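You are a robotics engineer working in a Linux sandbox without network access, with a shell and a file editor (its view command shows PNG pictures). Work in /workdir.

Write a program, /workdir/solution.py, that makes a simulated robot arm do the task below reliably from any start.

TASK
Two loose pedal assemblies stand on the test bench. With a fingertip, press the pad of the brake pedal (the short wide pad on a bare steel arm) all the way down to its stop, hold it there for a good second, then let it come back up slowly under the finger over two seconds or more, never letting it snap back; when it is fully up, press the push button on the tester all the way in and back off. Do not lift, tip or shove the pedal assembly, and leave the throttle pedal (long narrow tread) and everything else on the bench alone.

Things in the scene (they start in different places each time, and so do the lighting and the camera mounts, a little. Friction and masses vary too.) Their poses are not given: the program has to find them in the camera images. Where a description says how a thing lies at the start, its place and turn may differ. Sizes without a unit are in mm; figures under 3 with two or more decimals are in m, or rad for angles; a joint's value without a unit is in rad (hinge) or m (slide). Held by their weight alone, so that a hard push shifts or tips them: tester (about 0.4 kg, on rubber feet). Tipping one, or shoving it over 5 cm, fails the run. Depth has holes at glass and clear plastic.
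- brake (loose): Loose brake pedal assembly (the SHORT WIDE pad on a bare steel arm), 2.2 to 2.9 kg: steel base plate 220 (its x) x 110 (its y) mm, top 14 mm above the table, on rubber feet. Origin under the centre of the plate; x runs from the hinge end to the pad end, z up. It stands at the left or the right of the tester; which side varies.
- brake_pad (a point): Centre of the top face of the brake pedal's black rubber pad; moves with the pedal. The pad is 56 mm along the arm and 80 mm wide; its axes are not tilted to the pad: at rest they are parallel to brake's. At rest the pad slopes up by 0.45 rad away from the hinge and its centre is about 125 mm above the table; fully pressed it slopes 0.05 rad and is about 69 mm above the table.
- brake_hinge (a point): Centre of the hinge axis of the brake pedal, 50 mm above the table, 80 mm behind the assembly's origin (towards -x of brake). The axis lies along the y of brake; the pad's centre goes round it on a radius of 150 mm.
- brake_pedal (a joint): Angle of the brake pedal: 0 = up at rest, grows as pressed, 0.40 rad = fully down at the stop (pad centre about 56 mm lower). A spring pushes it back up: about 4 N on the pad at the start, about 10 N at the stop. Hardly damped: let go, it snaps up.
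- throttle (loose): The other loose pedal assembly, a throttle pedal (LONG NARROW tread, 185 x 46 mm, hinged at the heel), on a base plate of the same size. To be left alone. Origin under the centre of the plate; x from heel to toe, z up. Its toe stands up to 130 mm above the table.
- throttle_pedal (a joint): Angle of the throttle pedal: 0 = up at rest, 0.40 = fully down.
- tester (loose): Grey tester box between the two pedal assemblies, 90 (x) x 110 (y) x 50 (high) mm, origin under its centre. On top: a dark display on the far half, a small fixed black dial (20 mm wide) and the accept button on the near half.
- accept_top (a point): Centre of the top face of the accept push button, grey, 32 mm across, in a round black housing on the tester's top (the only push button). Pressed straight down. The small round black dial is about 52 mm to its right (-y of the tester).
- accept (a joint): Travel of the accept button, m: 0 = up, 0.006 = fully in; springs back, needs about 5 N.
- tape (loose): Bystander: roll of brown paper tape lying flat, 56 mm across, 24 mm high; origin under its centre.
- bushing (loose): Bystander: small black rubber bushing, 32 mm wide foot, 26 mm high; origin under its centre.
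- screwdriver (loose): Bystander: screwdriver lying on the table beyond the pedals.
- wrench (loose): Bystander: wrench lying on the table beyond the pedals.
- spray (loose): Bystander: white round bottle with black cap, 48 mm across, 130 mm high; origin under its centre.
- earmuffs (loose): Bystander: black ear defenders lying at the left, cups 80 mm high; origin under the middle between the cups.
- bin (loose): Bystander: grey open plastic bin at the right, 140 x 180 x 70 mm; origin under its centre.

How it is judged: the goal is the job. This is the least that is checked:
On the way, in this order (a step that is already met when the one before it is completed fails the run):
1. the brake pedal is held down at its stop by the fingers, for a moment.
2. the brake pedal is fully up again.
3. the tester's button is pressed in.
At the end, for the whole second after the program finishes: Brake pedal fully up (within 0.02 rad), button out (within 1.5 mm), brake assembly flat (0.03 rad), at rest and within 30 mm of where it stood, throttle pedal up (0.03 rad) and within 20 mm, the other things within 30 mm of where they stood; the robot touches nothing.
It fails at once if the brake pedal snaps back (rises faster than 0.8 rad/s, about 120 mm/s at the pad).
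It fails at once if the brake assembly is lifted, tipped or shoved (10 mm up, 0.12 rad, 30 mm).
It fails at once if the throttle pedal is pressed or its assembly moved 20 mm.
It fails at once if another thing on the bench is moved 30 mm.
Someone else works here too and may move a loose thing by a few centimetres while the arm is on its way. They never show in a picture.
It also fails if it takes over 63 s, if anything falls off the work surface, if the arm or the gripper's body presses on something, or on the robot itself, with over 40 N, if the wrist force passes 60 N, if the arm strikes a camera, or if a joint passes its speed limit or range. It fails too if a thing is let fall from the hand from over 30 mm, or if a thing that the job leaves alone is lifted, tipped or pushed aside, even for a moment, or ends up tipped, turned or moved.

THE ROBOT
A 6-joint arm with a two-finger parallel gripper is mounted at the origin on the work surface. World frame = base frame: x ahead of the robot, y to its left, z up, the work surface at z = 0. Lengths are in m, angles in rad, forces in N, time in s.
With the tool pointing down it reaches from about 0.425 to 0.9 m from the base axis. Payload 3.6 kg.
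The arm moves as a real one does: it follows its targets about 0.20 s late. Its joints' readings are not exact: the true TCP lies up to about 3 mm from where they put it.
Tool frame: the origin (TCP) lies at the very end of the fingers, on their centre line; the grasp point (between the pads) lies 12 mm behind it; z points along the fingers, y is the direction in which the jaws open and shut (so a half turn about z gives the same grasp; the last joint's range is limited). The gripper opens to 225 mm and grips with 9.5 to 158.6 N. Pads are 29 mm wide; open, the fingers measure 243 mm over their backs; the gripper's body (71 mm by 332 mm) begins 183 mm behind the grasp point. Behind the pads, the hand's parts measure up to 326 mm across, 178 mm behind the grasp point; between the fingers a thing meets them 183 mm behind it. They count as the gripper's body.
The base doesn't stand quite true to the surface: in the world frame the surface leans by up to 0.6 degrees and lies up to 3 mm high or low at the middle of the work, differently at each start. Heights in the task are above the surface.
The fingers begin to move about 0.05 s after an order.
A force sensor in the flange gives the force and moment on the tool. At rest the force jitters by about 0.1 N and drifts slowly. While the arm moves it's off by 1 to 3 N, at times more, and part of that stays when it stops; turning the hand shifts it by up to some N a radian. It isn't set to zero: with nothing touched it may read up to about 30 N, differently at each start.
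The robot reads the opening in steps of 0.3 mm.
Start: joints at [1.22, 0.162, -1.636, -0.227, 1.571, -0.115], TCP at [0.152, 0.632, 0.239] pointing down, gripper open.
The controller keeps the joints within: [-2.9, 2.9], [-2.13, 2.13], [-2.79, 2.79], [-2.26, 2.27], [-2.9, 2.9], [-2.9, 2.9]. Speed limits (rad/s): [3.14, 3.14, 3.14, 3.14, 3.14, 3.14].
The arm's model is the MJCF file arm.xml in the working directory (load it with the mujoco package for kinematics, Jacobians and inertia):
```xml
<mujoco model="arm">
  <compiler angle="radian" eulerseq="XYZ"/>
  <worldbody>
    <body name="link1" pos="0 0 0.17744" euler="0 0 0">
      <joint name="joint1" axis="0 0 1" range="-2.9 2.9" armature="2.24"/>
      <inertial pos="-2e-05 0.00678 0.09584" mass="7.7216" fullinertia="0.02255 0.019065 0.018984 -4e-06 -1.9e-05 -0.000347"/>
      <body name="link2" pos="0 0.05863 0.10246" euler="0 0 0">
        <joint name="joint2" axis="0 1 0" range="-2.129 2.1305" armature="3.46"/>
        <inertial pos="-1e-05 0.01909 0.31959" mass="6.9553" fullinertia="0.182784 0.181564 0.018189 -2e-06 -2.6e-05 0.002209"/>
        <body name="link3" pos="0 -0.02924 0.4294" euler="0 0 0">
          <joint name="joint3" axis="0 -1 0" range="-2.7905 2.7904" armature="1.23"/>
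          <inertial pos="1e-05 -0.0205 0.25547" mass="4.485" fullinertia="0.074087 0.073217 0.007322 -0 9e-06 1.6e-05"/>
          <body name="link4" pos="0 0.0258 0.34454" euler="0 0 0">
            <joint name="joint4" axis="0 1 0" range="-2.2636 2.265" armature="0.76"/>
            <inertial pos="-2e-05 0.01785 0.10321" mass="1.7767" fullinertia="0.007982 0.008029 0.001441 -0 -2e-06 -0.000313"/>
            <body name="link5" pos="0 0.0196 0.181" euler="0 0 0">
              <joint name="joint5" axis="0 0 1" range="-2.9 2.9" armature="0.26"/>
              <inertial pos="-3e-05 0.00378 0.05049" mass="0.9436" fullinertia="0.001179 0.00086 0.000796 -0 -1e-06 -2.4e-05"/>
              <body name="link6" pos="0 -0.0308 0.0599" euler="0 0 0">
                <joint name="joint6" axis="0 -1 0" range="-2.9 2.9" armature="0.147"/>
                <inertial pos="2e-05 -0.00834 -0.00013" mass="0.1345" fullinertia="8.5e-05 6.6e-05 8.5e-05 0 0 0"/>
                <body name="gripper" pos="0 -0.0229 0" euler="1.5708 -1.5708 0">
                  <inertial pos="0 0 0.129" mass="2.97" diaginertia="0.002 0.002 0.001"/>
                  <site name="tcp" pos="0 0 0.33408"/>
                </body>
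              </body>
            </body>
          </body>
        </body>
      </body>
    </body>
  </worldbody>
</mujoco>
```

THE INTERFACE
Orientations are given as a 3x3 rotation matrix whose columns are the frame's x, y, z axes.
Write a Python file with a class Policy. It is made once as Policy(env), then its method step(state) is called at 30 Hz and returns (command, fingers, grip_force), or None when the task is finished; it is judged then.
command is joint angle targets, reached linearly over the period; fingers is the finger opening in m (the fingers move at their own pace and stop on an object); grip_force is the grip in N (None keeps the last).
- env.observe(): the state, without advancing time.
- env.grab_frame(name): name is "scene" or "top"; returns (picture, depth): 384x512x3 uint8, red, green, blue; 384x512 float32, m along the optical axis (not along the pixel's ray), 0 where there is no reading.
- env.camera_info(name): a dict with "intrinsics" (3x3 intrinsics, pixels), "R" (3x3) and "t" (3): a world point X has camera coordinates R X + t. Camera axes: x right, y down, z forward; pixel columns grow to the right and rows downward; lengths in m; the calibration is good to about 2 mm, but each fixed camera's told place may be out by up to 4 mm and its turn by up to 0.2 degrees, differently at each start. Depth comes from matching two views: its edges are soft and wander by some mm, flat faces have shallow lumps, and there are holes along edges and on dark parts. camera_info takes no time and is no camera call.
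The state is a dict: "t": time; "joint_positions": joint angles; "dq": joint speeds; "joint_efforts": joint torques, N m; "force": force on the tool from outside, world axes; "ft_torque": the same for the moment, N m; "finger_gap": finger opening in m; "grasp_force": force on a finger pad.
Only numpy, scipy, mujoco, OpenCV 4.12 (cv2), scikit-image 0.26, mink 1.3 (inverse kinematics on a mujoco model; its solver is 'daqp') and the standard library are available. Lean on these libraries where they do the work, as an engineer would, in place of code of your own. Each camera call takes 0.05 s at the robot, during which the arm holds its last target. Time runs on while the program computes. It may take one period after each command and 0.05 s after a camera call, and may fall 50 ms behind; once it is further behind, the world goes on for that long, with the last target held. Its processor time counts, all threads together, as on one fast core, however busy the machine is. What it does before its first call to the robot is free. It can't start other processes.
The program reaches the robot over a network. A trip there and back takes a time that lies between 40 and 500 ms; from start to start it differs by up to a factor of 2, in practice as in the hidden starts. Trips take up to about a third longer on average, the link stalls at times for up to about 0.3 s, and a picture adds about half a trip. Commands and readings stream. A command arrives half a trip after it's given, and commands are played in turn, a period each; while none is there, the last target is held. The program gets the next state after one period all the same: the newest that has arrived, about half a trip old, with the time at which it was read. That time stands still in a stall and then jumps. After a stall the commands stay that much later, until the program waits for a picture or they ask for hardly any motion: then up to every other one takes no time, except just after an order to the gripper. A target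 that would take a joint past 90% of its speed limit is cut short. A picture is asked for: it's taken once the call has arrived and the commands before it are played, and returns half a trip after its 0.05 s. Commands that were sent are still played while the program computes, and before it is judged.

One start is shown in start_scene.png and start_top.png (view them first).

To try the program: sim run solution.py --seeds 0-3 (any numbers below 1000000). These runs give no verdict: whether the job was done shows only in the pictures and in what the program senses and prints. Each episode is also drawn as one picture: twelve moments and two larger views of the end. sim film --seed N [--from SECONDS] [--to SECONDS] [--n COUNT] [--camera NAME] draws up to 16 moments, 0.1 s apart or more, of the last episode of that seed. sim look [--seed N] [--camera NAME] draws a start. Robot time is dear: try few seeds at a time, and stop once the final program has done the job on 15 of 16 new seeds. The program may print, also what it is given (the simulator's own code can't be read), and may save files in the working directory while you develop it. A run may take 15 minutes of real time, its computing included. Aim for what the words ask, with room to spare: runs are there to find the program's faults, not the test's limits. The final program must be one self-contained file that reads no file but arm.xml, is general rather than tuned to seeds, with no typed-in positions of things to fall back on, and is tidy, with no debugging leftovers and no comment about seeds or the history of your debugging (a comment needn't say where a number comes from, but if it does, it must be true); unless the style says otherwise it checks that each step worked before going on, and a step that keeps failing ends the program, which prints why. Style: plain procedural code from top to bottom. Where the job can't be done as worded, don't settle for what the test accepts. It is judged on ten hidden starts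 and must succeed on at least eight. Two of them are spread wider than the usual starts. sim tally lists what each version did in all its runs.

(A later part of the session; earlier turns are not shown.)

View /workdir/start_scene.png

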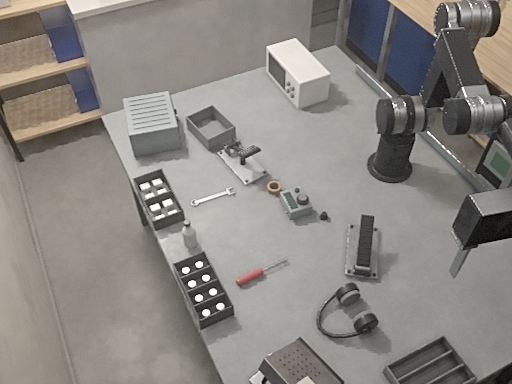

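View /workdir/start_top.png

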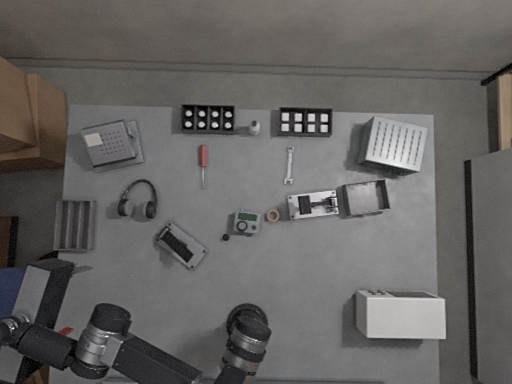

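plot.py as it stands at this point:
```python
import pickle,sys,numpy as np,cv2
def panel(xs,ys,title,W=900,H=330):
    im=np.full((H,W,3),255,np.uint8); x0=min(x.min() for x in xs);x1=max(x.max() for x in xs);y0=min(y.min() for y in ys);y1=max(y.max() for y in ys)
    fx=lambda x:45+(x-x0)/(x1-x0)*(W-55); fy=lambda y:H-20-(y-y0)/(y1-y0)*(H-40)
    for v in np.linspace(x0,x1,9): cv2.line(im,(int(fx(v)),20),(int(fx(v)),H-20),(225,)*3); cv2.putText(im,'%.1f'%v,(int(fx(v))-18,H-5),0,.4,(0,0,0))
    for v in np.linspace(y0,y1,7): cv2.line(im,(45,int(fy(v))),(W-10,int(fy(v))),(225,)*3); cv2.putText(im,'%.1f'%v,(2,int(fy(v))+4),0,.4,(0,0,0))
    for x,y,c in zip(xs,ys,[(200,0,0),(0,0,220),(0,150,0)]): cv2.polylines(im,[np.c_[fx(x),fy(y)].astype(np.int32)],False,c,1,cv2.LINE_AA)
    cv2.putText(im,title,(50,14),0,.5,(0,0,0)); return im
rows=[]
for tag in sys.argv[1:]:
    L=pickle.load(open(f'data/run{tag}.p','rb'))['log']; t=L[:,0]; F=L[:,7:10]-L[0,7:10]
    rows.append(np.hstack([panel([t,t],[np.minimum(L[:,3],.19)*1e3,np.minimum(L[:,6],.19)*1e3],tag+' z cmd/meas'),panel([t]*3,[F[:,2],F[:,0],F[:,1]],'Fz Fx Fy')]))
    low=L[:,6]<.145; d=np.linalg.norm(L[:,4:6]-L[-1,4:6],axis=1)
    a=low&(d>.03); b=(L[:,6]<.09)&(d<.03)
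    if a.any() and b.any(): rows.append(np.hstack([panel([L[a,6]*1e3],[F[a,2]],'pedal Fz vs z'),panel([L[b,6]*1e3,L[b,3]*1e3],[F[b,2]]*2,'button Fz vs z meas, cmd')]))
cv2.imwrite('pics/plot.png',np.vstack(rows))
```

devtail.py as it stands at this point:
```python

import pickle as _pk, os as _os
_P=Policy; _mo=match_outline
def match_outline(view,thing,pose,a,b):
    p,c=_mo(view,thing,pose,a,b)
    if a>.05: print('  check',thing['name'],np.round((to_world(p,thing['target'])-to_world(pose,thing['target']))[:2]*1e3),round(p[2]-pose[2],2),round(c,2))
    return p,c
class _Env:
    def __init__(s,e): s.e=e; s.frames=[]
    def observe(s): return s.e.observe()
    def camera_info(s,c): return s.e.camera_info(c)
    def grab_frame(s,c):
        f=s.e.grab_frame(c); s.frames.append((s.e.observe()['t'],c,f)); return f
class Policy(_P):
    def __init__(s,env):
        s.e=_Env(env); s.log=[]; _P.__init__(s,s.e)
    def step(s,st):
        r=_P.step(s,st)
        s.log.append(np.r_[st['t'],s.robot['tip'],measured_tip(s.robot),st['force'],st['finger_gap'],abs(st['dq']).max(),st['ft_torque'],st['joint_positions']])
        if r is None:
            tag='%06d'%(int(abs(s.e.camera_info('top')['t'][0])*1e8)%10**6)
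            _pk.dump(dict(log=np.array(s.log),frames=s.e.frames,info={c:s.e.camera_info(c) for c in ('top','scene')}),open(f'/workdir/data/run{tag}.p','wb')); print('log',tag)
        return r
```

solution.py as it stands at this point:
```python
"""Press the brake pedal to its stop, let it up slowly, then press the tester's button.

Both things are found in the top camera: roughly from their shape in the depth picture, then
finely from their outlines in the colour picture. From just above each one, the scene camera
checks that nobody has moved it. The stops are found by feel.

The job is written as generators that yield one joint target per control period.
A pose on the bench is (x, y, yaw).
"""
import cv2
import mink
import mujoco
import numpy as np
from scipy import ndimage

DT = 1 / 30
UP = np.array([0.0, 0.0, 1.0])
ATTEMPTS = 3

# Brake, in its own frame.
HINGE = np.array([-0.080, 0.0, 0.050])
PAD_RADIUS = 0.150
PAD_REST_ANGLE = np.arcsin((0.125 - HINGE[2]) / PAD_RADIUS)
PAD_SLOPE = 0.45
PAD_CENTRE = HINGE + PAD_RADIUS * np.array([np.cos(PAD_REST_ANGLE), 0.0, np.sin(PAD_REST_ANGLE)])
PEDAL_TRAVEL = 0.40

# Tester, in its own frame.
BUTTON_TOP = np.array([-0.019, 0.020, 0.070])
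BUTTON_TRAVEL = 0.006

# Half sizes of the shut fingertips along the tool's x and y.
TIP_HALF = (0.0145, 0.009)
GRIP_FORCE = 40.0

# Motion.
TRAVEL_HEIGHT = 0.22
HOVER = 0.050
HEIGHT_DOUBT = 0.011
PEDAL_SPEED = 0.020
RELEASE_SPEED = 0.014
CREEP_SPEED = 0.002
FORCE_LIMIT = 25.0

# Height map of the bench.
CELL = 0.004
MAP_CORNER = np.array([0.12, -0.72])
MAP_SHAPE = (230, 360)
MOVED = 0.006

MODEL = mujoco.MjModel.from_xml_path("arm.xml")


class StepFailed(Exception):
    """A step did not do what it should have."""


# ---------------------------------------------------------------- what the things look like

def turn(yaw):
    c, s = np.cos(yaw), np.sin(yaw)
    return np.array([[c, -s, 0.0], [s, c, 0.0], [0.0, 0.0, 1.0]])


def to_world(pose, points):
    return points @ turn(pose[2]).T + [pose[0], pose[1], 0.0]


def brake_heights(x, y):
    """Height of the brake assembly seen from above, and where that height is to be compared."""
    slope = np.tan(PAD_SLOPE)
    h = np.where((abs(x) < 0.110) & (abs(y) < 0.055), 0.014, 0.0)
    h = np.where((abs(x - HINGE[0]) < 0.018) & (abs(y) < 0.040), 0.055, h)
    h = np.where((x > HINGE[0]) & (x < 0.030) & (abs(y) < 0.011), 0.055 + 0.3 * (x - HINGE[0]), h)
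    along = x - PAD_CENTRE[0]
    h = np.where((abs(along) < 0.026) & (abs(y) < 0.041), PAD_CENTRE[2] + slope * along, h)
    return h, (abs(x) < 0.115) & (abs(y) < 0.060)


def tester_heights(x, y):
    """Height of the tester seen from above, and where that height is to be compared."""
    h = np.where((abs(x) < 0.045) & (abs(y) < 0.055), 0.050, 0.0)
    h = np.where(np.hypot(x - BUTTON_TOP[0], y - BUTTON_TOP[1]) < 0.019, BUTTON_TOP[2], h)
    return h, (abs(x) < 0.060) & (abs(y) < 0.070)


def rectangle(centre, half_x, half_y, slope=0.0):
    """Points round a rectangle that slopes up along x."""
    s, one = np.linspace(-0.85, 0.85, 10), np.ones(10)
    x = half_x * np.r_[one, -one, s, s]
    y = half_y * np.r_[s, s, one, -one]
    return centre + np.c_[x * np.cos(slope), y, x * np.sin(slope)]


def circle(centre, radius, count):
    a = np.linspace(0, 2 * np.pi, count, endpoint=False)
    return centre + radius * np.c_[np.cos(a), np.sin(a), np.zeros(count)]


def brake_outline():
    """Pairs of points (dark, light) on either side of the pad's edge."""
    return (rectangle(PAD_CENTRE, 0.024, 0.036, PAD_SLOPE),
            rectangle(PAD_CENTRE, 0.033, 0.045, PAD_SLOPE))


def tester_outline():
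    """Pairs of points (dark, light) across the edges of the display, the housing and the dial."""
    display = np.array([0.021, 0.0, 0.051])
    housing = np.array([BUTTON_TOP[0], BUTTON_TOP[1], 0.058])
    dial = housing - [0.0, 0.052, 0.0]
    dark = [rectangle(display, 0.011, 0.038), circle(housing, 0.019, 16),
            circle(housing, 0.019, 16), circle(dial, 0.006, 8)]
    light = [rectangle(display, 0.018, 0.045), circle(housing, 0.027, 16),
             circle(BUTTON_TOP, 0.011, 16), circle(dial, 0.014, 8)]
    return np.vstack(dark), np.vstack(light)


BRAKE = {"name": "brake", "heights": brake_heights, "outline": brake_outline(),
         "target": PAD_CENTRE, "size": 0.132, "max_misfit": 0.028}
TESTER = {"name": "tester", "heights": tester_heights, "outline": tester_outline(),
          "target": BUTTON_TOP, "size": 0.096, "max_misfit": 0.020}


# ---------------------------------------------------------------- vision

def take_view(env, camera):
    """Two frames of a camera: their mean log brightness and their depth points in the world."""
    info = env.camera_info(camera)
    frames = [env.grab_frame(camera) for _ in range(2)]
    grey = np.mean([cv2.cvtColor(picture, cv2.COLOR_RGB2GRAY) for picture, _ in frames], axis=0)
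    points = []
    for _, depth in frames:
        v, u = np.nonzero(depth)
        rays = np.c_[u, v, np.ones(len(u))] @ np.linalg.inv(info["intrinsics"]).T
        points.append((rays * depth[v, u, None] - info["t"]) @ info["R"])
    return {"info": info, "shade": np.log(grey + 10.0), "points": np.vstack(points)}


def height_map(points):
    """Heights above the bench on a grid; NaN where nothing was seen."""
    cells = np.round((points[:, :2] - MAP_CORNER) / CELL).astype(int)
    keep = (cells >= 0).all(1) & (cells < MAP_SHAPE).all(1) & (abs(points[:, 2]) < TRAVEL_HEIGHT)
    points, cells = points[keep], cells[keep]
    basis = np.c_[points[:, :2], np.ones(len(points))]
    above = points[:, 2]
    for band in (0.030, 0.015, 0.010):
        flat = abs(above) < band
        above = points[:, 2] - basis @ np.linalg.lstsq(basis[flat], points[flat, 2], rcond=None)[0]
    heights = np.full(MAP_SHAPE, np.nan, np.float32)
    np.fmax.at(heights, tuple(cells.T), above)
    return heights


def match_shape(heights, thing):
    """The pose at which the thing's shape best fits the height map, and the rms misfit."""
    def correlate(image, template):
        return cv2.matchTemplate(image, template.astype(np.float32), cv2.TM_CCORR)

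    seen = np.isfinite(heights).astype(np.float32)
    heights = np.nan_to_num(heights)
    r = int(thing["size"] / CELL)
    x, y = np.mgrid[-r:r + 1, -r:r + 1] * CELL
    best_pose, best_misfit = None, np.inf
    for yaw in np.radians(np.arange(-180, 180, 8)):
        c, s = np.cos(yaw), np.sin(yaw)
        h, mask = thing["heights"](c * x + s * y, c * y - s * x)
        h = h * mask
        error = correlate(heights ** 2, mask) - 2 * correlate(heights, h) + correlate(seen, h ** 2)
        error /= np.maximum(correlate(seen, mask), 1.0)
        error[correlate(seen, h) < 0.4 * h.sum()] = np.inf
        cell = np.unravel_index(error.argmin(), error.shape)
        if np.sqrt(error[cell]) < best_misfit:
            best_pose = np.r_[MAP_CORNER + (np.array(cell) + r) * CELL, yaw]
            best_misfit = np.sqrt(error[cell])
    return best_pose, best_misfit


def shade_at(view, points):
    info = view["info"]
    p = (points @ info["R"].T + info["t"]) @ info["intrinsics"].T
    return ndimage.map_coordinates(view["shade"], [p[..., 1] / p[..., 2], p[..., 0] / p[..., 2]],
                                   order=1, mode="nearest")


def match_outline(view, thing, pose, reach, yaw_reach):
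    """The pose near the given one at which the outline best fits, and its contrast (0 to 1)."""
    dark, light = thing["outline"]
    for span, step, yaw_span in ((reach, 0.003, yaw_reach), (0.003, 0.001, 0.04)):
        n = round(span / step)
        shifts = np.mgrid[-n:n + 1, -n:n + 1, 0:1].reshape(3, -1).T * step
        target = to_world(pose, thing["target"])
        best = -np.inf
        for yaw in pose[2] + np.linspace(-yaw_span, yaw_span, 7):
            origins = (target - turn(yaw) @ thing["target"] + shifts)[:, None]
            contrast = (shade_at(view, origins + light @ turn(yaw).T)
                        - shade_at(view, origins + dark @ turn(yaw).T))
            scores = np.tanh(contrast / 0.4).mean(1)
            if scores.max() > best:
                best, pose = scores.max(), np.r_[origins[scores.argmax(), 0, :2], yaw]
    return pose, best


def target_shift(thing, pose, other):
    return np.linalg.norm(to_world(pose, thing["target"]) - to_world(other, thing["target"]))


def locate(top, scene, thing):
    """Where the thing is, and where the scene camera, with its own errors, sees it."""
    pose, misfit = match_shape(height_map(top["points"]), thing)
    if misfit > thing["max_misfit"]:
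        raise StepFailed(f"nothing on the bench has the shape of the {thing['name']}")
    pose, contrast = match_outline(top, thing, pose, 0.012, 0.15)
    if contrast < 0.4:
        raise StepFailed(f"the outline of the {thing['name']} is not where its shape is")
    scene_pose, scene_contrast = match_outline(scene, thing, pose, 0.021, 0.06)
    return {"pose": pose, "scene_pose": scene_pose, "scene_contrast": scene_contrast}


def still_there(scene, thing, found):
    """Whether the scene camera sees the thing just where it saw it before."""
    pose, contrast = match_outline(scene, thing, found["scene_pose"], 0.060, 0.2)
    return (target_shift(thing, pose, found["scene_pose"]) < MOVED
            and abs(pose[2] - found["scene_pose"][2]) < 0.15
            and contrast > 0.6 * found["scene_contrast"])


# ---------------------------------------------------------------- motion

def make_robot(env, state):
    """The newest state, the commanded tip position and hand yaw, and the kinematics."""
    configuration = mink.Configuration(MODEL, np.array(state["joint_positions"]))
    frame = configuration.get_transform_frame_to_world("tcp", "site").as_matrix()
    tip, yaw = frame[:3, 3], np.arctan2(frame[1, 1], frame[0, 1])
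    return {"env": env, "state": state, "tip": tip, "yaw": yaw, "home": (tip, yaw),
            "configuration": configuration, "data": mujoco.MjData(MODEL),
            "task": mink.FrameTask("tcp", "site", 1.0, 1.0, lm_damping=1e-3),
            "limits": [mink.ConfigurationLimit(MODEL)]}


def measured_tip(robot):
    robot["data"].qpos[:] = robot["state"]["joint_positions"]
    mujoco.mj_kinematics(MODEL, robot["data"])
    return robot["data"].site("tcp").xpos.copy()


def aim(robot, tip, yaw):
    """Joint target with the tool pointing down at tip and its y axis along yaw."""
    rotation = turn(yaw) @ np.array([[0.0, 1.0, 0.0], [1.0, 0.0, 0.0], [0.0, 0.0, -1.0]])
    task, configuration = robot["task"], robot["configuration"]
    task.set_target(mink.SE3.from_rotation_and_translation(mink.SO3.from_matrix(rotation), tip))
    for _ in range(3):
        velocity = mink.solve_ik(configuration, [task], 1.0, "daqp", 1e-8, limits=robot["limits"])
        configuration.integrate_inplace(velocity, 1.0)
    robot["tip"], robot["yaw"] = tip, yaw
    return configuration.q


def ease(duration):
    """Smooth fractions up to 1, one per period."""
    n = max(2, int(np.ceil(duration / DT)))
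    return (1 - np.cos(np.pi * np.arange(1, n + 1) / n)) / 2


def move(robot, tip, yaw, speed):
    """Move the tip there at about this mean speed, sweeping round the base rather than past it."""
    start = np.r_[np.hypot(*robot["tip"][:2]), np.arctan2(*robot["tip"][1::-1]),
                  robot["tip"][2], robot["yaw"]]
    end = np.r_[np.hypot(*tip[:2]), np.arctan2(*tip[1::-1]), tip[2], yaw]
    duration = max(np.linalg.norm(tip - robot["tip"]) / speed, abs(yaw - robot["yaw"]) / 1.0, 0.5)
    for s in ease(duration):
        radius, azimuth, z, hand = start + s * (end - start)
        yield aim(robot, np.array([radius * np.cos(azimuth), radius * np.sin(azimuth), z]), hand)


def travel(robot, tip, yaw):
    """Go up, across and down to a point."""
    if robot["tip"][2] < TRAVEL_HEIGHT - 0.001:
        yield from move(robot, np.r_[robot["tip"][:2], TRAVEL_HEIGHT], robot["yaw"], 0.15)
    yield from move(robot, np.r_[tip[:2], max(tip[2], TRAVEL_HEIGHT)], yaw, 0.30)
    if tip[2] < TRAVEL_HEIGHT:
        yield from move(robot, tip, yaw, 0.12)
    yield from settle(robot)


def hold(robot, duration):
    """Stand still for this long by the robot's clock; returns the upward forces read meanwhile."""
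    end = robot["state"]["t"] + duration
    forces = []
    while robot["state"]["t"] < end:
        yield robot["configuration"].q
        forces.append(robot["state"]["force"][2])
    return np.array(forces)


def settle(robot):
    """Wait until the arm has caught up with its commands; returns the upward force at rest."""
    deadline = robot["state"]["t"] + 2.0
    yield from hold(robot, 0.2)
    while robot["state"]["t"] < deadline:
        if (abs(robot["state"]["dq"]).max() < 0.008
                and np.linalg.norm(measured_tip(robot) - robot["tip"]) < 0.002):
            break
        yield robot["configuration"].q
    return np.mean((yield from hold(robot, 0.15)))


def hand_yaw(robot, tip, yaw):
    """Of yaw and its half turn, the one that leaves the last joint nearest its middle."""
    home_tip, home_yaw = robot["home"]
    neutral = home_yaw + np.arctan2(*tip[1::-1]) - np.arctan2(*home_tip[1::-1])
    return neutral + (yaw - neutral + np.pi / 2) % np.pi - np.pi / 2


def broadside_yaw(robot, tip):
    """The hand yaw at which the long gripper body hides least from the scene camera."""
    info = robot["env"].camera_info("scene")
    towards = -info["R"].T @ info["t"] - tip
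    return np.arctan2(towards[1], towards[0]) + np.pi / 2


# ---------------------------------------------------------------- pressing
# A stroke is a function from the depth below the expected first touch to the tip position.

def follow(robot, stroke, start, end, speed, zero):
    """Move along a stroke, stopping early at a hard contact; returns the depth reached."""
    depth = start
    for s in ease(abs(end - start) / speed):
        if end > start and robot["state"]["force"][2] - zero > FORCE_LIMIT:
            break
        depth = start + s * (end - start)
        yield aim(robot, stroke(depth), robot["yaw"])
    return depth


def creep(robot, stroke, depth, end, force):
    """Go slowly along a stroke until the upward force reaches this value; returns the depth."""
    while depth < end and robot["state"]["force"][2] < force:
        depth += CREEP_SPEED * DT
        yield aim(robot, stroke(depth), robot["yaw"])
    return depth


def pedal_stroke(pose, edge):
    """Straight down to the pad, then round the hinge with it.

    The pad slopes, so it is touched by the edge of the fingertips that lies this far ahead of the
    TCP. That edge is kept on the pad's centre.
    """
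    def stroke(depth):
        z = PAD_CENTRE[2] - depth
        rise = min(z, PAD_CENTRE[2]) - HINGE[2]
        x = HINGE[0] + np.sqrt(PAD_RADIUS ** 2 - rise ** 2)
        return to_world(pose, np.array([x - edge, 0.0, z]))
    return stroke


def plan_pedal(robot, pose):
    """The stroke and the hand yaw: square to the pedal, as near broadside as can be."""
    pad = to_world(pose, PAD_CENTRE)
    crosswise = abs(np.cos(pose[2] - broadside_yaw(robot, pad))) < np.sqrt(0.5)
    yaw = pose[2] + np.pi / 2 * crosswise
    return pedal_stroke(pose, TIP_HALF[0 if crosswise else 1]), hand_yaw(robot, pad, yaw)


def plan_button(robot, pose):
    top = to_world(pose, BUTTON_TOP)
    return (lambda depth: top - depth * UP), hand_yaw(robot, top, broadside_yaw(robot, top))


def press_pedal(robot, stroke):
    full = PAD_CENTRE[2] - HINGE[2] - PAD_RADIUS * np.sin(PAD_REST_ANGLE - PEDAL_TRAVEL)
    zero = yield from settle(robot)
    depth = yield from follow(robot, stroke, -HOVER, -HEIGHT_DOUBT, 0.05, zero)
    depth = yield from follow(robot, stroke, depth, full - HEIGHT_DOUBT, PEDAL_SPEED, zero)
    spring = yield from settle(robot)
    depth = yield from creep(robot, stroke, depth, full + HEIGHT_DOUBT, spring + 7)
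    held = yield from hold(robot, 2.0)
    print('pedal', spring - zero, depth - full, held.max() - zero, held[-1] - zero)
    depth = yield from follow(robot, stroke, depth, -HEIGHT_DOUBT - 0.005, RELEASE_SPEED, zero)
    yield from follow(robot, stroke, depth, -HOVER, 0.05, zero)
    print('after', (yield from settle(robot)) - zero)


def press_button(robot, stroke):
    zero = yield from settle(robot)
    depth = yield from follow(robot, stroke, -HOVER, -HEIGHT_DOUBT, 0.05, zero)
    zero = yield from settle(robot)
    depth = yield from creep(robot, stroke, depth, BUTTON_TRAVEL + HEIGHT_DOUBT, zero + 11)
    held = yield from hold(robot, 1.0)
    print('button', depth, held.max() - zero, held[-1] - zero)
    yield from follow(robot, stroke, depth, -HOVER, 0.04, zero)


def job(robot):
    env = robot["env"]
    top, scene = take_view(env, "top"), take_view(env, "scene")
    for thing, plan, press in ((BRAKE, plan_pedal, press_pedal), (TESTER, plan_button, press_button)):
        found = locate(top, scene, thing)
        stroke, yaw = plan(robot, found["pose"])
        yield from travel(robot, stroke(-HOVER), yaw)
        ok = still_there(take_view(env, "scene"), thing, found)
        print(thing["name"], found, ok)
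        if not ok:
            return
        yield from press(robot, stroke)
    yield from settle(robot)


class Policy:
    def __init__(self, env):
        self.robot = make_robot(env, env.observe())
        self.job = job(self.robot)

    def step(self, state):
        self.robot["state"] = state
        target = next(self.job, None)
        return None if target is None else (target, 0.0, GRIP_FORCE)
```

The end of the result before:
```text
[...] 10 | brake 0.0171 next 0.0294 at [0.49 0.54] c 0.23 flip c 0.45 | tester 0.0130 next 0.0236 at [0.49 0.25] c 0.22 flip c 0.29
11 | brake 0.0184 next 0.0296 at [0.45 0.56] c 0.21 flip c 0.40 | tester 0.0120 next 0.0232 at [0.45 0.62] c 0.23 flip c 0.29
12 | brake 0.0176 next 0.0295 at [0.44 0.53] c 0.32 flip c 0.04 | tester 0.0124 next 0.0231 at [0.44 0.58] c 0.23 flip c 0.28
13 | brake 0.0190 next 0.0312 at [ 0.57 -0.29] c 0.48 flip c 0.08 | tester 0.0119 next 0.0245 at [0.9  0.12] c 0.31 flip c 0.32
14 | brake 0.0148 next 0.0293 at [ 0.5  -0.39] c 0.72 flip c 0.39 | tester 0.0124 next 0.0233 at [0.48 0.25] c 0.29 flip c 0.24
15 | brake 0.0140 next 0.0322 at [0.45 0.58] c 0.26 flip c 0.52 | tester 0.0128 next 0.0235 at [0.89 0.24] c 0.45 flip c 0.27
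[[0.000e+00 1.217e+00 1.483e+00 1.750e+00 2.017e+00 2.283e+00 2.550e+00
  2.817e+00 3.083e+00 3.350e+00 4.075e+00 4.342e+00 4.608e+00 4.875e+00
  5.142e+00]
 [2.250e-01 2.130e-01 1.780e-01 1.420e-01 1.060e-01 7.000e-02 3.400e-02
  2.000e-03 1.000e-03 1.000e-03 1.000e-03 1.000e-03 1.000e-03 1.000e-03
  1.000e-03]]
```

```bash
cd /workdir; python - <<'E'
s=open('solution.py').read()
s=s.replace('"max_misfit": 0.028','"max_misfit": 0.026').replace('[-0.019, 0.020, 0.070]','[-0.019, 0.020, 0.072]')
a=s.index('# Motion.'); b=s.index('# Height map')
s=s[:a]+'''# Motion.
TRAVEL_HEIGHT = 0.22
HOVER = 0.050            # above the target, where the scene camera checks it
HEIGHT_DOUBT = 0.013     # how far from its nominal height a target may be met
CREEP_SPEED = 0.0015     # onto a hard stop
RELEASE_SPEED = 0.016
TOUCH_FORCE = 2.2
FORCE_LIMIT = 20.0

'''+s[b:]
s=s.replace('''MAP_SHAPE = (230, 360)
MOVED = 0.006
''','''MAP_SHAPE = (230, 360)
''')
s=s.replace('PEDAL_TRAVEL = 0.40\n','PAD_TRAVEL = 0.056\n').replace('BUTTON_TRAVEL = 0.006\n','BUTTON_TRAVEL = 0.006\nBUTTON_FORCE = 5.0\n')
s=s.replace('''PAD_REST_ANGLE = np.arcsin((0.125 - HINGE[2]) / PAD_RADIUS)
PAD_SLOPE = 0.45
PAD_CENTRE = HINGE + PAD_RADIUS * np.array([np.cos(PAD_REST_ANGLE), 0.0, np.sin(PAD_REST_ANGLE)])
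''','''PAD_CENTRE = np.array([0.050, 0.0, 0.125])
PAD_SLOPE = 0.45
''')
a=s.index('def still_there'); b=s.index('# ---------------------------------------------------------------- motion')
s=s[:a]+'''def still_there(env, thing, found, tolerance):
    """Whether the scene camera sees the thing where it saw it before."""
    before = found["scene_pose"]
    pose, contrast = match_outline(take_view(env, "scene"), thing, before, 0.060, 0.2)
    shift = to_world(pose, thing["target"]) - to_world(before, thing["target"])
    return (np.linalg.norm(shift) < tolerance and abs(pose[2] - before[2]) < 0.2
            and contrast > 0.55 * found["scene_contrast"])


'''+s[b:]
a=s.index('def target_shift'); b=s.index('def locate'); s=s[:a]+s[b:]
s=s.replace('''def locate(top, scene, thing):
    """Where the thing is, and where the scene camera, with its own errors, sees it."""
''','''def locate(views, thing):
    """Where the thing is, and where the scene camera, with its own errors, sees it."""
    top, scene = views
''')
a=s.index('def travel(')
s=s[:a]+'''def settle(robot):
    """Wait until the arm has played its commands and stands; returns the upward force then."""
    start = robot["state"]["t"]
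    forces = []
    while len(forces) < 4:
        yield robot["configuration"].q
        state = robot["state"]
        waited = state["t"] - start
        lag = np.linalg.norm(measured_tip(robot) - robot["tip"])
        if waited > 1.5 or (waited > 0.35 and lag < 0.006 and abs(state["dq"]).max() < 0.01):
            forces.append(state["force"][2])
    return np.mean(forces)


def travel(robot, tip, yaw):
    """Go up, across and down to a point."""
    if robot["tip"][2] < TRAVEL_HEIGHT - 0.001:
        yield from move(robot, np.r_[robot["tip"][:2], TRAVEL_HEIGHT], robot["yaw"], 0.15)
    yield from move(robot, np.r_[tip[:2], max(tip[2], TRAVEL_HEIGHT)], yaw, 0.35)
    if tip[2] < TRAVEL_HEIGHT:
        yield from move(robot, tip, yaw, 0.12)
    yield from settle(robot)
    if np.linalg.norm(measured_tip(robot) - tip) > 0.005:
        raise StepFailed(f"the arm did not reach {np.round(tip, 3)}")


def hand_yaw(robot, tip, yaw):
    """Of yaw and its half turn, the one that leaves the last joint nearest its middle."""
    home_tip, home_yaw = robot["home"]
    neutral = home_yaw + azimuth(tip) - azimuth(home_tip)
    return neutral + (yaw - neutral + np.pi / 2) % np.pi - np.pi / 2


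def broadside_yaw(robot, tip):
    """The hand yaw at which the long gripper body hides least from the scene camera."""
    info = robot["env"].camera_info("scene")
    return azimuth(-info["R"].T @ info["t"] - tip) + np.pi / 2


# ---------------------------------------------------------------- strokes
# A stroke is a function that gives the tip's position for each height of the tip.

def straight_stroke(point):
    return lambda z: np.r_[point[:2], z]


def pedal_stroke(start, yaw, touch):
    """Straight down from start to the height of first touch, then round the hinge with the pad."""
    def reach(drop):
        return np.sqrt(PAD_RADIUS ** 2 - (PAD_CENTRE[2] - HINGE[2] - drop) ** 2)

    def stroke(z):
        outward = reach(max(touch - z, 0.0)) - reach(0.0)
        return np.r_[start[:2], z] + outward * turn(yaw)[:, 0]
    return stroke


def follow(robot, stroke, end, speed, max_force=np.inf):
    """Move smoothly along a stroke to this height, at this mean speed."""
    start = robot["tip"][2]
    for s in ease(abs(end - start) / speed):
        if robot["state"]["force"][2] > max_force:
            return
        yield aim(robot, stroke(start + s * (end - start)), robot["yaw"])


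def feel(robot, stroke, lowest, speed, force):
    """Go down a stroke until the upward force passes this value; returns the height read then."""
    felt = []
    while len(felt) < 2:
        z = robot["tip"][2] - speed * DT
        if z < lowest:
            raise StepFailed("the fingers met no resistance where it was expected")
        yield aim(robot, stroke(z), robot["yaw"])
        felt = felt + [measured_tip(robot)[2]] if robot["state"]["force"][2] > force else []
    return felt[0]


def press_home(robot, stroke, lowest, force, duration):
    """Creep onto the stop and keep over this force on it for this long; returns its height."""
    while True:
        yield from feel(robot, stroke, lowest, CREEP_SPEED, force)
        since = robot["state"]["t"]
        while robot["state"]["force"][2] > force - 1.0:
            if robot["state"]["t"] > since + duration:
                return measured_tip(robot)[2]
            yield robot["configuration"].q


# ---------------------------------------------------------------- the job

def approach(robot, thing, found, target, yaw):
    """Come to just above the target, with the fingers shut and the thing still in place."""
    yield from travel(robot, target + HOVER * UP, hand_yaw(robot, target, yaw))
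    deadline = robot["state"]["t"] + 2.0
    while robot["state"]["finger_gap"] > 0.004:
        if robot["state"]["t"] > deadline:
            raise StepFailed("the fingers did not shut")
        yield robot["configuration"].q
    if not still_there(robot["env"], thing, found, 0.007):
        raise StepFailed(f"the {thing['name']} is no longer where it was seen")
    yield from follow(robot, straight_stroke(target), target[2] + HEIGHT_DOUBT, 0.06)


def press_pedal(robot, views):
    found = locate(views, BRAKE)
    pose = found["pose"]

    # The hand is square to the pedal, whichever way is nearer to broadside. The sloping pad is
    # met by the fingertips' leading edge, so that edge is aimed at its centre.
    broadside = broadside_yaw(robot, to_world(pose, PAD_CENTRE))
    if abs(np.cos(pose[2] - broadside)) > np.sqrt(0.5):
        yaw, edge = pose[2], TIP_HALF_Y
    else:
        yaw, edge = pose[2] + np.pi / 2, TIP_HALF_X
    pad = to_world(pose, PAD_CENTRE - [edge, 0.0, 0.0])
    yield from approach(robot, BRAKE, found, pad, yaw)

    zero = yield from settle(robot)
    stroke, touch, failure = straight_stroke(pad), pad[2] + HEIGHT_DOUBT, None
    try:
        touch = yield from feel(robot, stroke, pad[2] - HEIGHT_DOUBT - 0.004, 0.010,
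                                zero + TOUCH_FORCE)
        stroke = pedal_stroke(pad, pose[2], touch)
        bottom = touch - PAD_TRAVEL
        yield from follow(robot, stroke, bottom + 0.006, 0.022, zero + FORCE_LIMIT)
        spring = yield from settle(robot)
        if not 4.0 < spring - zero < FORCE_LIMIT:
            raise StepFailed(f"the pedal pushes back with {spring - zero:.1f} N, unlike its spring")
        stop = yield from press_home(robot, stroke, bottom - 0.012, spring + 5.0, 1.7)
        if touch - stop < PAD_TRAVEL - 0.008:
            raise StepFailed(f"the pedal stopped after only {1000 * (touch - stop):.0f} mm")
        print(f"Pedal held at its stop, {1000 * (touch - stop):.0f} mm down.")
    except StepFailed as error:
        failure = error

    # Whatever happened, the pedal is let up slowly.
    yield from follow(robot, stroke, touch + 0.010, RELEASE_SPEED)
    yield from follow(robot, stroke, pad[2] + HOVER, 0.05)
    yield from settle(robot)
    if failure:
        raise failure
    if not still_there(robot["env"], BRAKE, found, 0.012):
        raise StepFailed("the pad is not back where it was")


def press_button(robot, views):
    found = locate(views, TESTER)
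    button = to_world(found["pose"], BUTTON_TOP)
    yield from approach(robot, TESTER, found, button, broadside_yaw(robot, button))

    zero = yield from settle(robot)
    stroke, failure = straight_stroke(button), None
    try:
        touch = yield from feel(robot, stroke, button[2] - HEIGHT_DOUBT - 0.003, 0.004,
                                zero + TOUCH_FORCE)
        stop = yield from press_home(robot, stroke, button[2] - HEIGHT_DOUBT - BUTTON_TRAVEL - 0.003,
                                     zero + BUTTON_FORCE + 4.0, 0.7)
        if touch - stop < BUTTON_TRAVEL / 2:
            raise StepFailed("what the fingers pressed did not give like the button")
        print(f"Button pressed to its stop, {1000 * (touch - stop):.1f} mm after it was felt.")
    except StepFailed as error:
        failure = error

    yield from follow(robot, stroke, robot["tip"][2] + 0.010, 0.012)
    yield from follow(robot, stroke, button[2] + HOVER, 0.06)
    yield from settle(robot)
    if failure:
        raise failure


def look(env):
    return take_view(env, "top"), take_view(env, "scene")


def job(robot):
    """Do the two presses; after a failure, get out of the cameras' way and look afresh."""
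    views = look(robot["env"])
    for press in (press_pedal, press_button):
        for attempt in range(ATTEMPTS):
            try:
                if attempt:
                    yield from travel(robot, *robot["home"])
                    views = look(robot["env"])
                yield from press(robot, views)
                break
            except StepFailed as error:
                print(f"{press.__name__}, attempt {attempt + 1}: {error}.")
        else:
            print(f"Giving up: {press.__name__} failed {ATTEMPTS} times.")
            return
    print("Done.")


class Policy:
    def __init__(self, env):
        self.robot = make_robot(env, env.observe())
        self.job = job(self.robot)

    def step(self, state):
        self.robot["state"] = state
        target = next(self.job, None)
        return None if target is None else (target, 0.0, GRIP_FORCE)
'''
s=s.replace('TIP_HALF = (0.0145, 0.009)','TIP_HALF_X, TIP_HALF_Y = 0.0145, 0.009')
a=s.index('    start = np.r_[np.hypot'); b=s.index('def settle')
s=s[:a]+'''    start = np.r_[np.hypot(*robot["tip"][:2]), azimuth(robot["tip"]), robot["tip"][2], robot["yaw"]]
    end = np.r_[np.hypot(*tip[:2]), azimuth(tip), tip[2], yaw]
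    duration = max(np.linalg.norm(tip - robot["tip"]) / speed,
                   abs(yaw - robot["yaw"]) / TURN_SPEED, 0.5)
    for s in ease(duration):
        radius, angle, z, hand = start + s * (end - start)
        yield aim(robot, turn(angle) @ [radius, 0.0, z], hand)


'''+s[b:]
s=s.replace('RELEASE_SPEED = 0.016\n','RELEASE_SPEED = 0.016\nTURN_SPEED = 1.0\n')
s=s.replace('def to_world','def azimuth(vector):\n    return np.arctan2(vector[1], vector[0])\n\n\ndef to_world')
s=s.replace('np.arctan2(frame[1, 1], frame[0, 1])','azimuth(frame[:3, 1])')
open('solution.py','w').write(s)
E
cat > devtail.py <<'E'

import pickle as _pk, os as _os
_P=Policy; _mo=match_outline; _lo=locate; _fe=feel; _ph=press_home
def match_outline(view,thing,pose,a,b):
    p,c=_mo(view,thing,pose,a,b)
    if a>.05: print('  check',thing['name'],np.round((to_world(p,thing['target'])-to_world(pose,thing['target']))[:2]*1e3),round(p[2]-pose[2],2),round(c,2))
    return p,c
def locate(v,th):
    f=_lo(v,th); print('  found',th['name'],f['pose'].round(3),round(f['scene_contrast'],2)); return f
def press_home(robot,*a):
    z=yield from _ph(robot,*a); print('  stop z %.1f t %.1f'%(z*1e3,robot['state']['t'])); return z
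class _Env:
    def __init__(s,e): s.e=e; s.frames=[]
    def observe(s): return s.e.observe()
    def camera_info(s,c): return s.e.camera_info(c)
    def grab_frame(s,c):
        f=s.e.grab_frame(c); s.frames.append((s.e.observe()['t'],c,f)); return f
class Policy(_P):
    def __init__(s,env):
        s.e=_Env(env); s.log=[]; _P.__init__(s,s.e)
    def step(s,st):
        r=_P.step(s,st)
        s.log.append(np.r_[st['t'],s.robot['tip'],measured_tip(s.robot),st['force'],st['finger_gap'],abs(st['dq']).max(),st['ft_torque'],st['joint_positions']])
        if r is None:
            s.e.grab_frame('top'); s.e.grab_frame('scene')
            tag='%06d'%(int(abs(s.e.camera_info('top')['t'][0])*1e8)%10**6)
            _pk.dump(dict(log=np.array(s.log),frames=s.e.frames,info={c:s.e.camera_info(c) for c in ('top','scene')}),open(f'/workdir/data/run{tag}.p','wb')); print('log',tag)
        return r
E
cat solution.py devtail.py > dev.py; sim run dev.py --seeds 2-7
```

```text
seed 2: ran (39.89 s, 0.68 s of it while the program computed)
  peaks (forces smoothed over 0.04 s; joint_speed as a share of its limit): {'wrist_N': 22.54, 'joint_speed': 0.41}
  printed:
      found brake [ 0.391  0.225 -0.781] 0.9
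      check brake [-1.  0.] -0.03 0.8
      stop z 69.0 t 18.6
    Pedal held at its stop, 61 mm down.
      check brake [-1.  0.] -0.03 0.8
      found tester [ 0.595 -0.002 -0.02 ] 0.82
      check tester [ 0. -1.] 0.0 0.81
      stop z 65.8 t 36.1
    Button pressed to its stop, 4.1 mm after it was felt.
    Done.
    log 775032
seed 3: ran (40.91 s, 0.73 s of it while the program computed)
  peaks (forces smoothed over 0.04 s; joint_speed as a share of its limit): {'wrist_N': 23.26, 'joint_speed': 0.65}
  printed:
      found brake [ 0.512  0.14  -2.812] 0.85
      check brake [ 0. -0.] 0.04 0.74
      stop z 64.9 t 18.4
    Pedal held at its stop, 59 mm down.
      check brake [ 0. -0.] 0.04 0.75
      found tester [ 0.57  -0.074  0.233] 0.8
      check tester [0. 0.] 0.0 0.8
      stop z 63.3 t 37.0
    Button pressed to its stop, 4.8 mm after it was felt.
    Done.
    log 494774
seed 4: ran (36.72 s, 0.72 s of it while the program computed)
  peaks (forces smoothed over 0.04 s; joint_speed as a share of its limit): {'wrist_N': 23.68, 'joint_speed': 0.3}
  printed:
      found brake [0.625 0.251 1.466] 0.76
      check brake [1. 0.] -0.07 0.76
      stop z 69.4 t 16.1
    Pedal held at its stop, 56 mm down.
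      check brake [ 0. -1.] 0.09 0.77
      found tester [ 0.557 -0.016 -0.173] 0.68
      check tester [0. 0.] 0.01 0.64
      stop z 69.6 t 33.0
    Button pressed to its stop, 4.6 mm after it was felt.
    Done.
    log 705778
seed 5: ran (39.53 s, 0.72 s of it while the program computed)
  peaks (forces smoothed over 0.04 s; joint_speed as a share of its limit): {'wrist_N': 25.74, 'joint_speed': 0.51}
  printed:
      found brake [0.454 0.164 2.135] 0.79
      check brake [2. 1.] -0.04 0.81
      stop z 69.1 t 17.2
    Pedal held at its stop, 58 mm down.
      check brake [2. 1.] -0.04 0.8
      found tester [ 0.668 -0.069  0.046] 0.73
      check tester [0. 0.] 0.0 0.7
      stop z 64.8 t 35.7
    Button pressed to its stop, 5.3 mm after it was felt.
    Done.
    log 705152
seed 6: ran (38.82 s, 0.65 s of it while the program computed)
  peaks (forces smoothed over 0.04 s; joint_speed as a share of its limit): {'wrist_N': 23.58, 'joint_speed': 0.5}
  printed:
      found brake [ 0.43   0.305 -2.52 ] 0.95
      check brake [1. 0.] 0.04 0.88
      stop z 72.7 t 17.2
    Pedal held at its stop, 60 mm down.
      check brake [1. 0.] 0.05 0.88
      found tester [ 0.543 -0.142 -0.183] 0.72
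      check tester [0. 0.] 0.01 0.67
      stop z 68.9 t 34.9
    Button pressed to its stop, 4.4 mm after it was felt.
    Done.
    log 862747
seed 7: ran (41.07 s, 0.66 s of it while the program computed)
  peaks (forces smoothed over 0.04 s; joint_speed as a share of its limit): {'wrist_N': 23.09, 'joint_speed': 0.32}
  printed:
      found brake [ 0.498 -0.319 -1.187] 0.86
      check brake [1. 2.] 0.01 0.82
      stop z 65.8 t 18.4
    Pedal held at its stop, 58 mm down.
      check brake [1. 2.] 0.09 0.82
      found tester [0.604 0.078 0.007] 0.76
      check tester [0. 0.] 0.0 0.74
      stop z 68.4 t 37.2
    Button pressed to its stop, 4.7 mm after it was felt.
    Done.
    log 097307
seed 2 drawn, picture: /workdir/pics/film_24_2.png
seed 3 drawn, picture: /workdir/pics/film_24_3.png
seed 4 drawn, picture: /workdir/pics/film_24_4.png
seed 5 drawn, picture: /workdir/pics/film_24_5.png
seed 6 drawn, picture: /workdir/pics/film_24_6.png
seed 7 drawn, picture: /workdir/pics/film_24_7.png
6 run
```

```bash
cd /workdir; python plot.py 775032 494774 862747; cat > diff.py <<'E'
import pickle,sys,numpy as np,cv2
rows=[]
for tag in sys.argv[1:]:
    d=pickle.load(open(f'data/run{tag}.p','rb')); sc=[f[2][0] for f in d['frames'] if f[1]=='scene']
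    a,b=[cv2.cvtColor(x,cv2.COLOR_RGB2GRAY) for x in (sc[0],sc[-1])]
    im=cv2.resize(np.dstack([a,a,b])[70:360,130:450],None,fx=1.5,fy=1.5); cv2.putText(im,tag,(5,15),0,.5,(0,255,255)); rows.append(im)
while len(rows)%4: rows.append(rows[0]*0)
cv2.imwrite('pics/diff.png',np.vstack([np.hstack(rows[i:i+4]) for i in range(0,len(rows),4)]))
E
python diff.py 775032 494774 705778 705152 862747 097307
```

View /workdir/pics/plot.png

View /workdir/pics/diff.png

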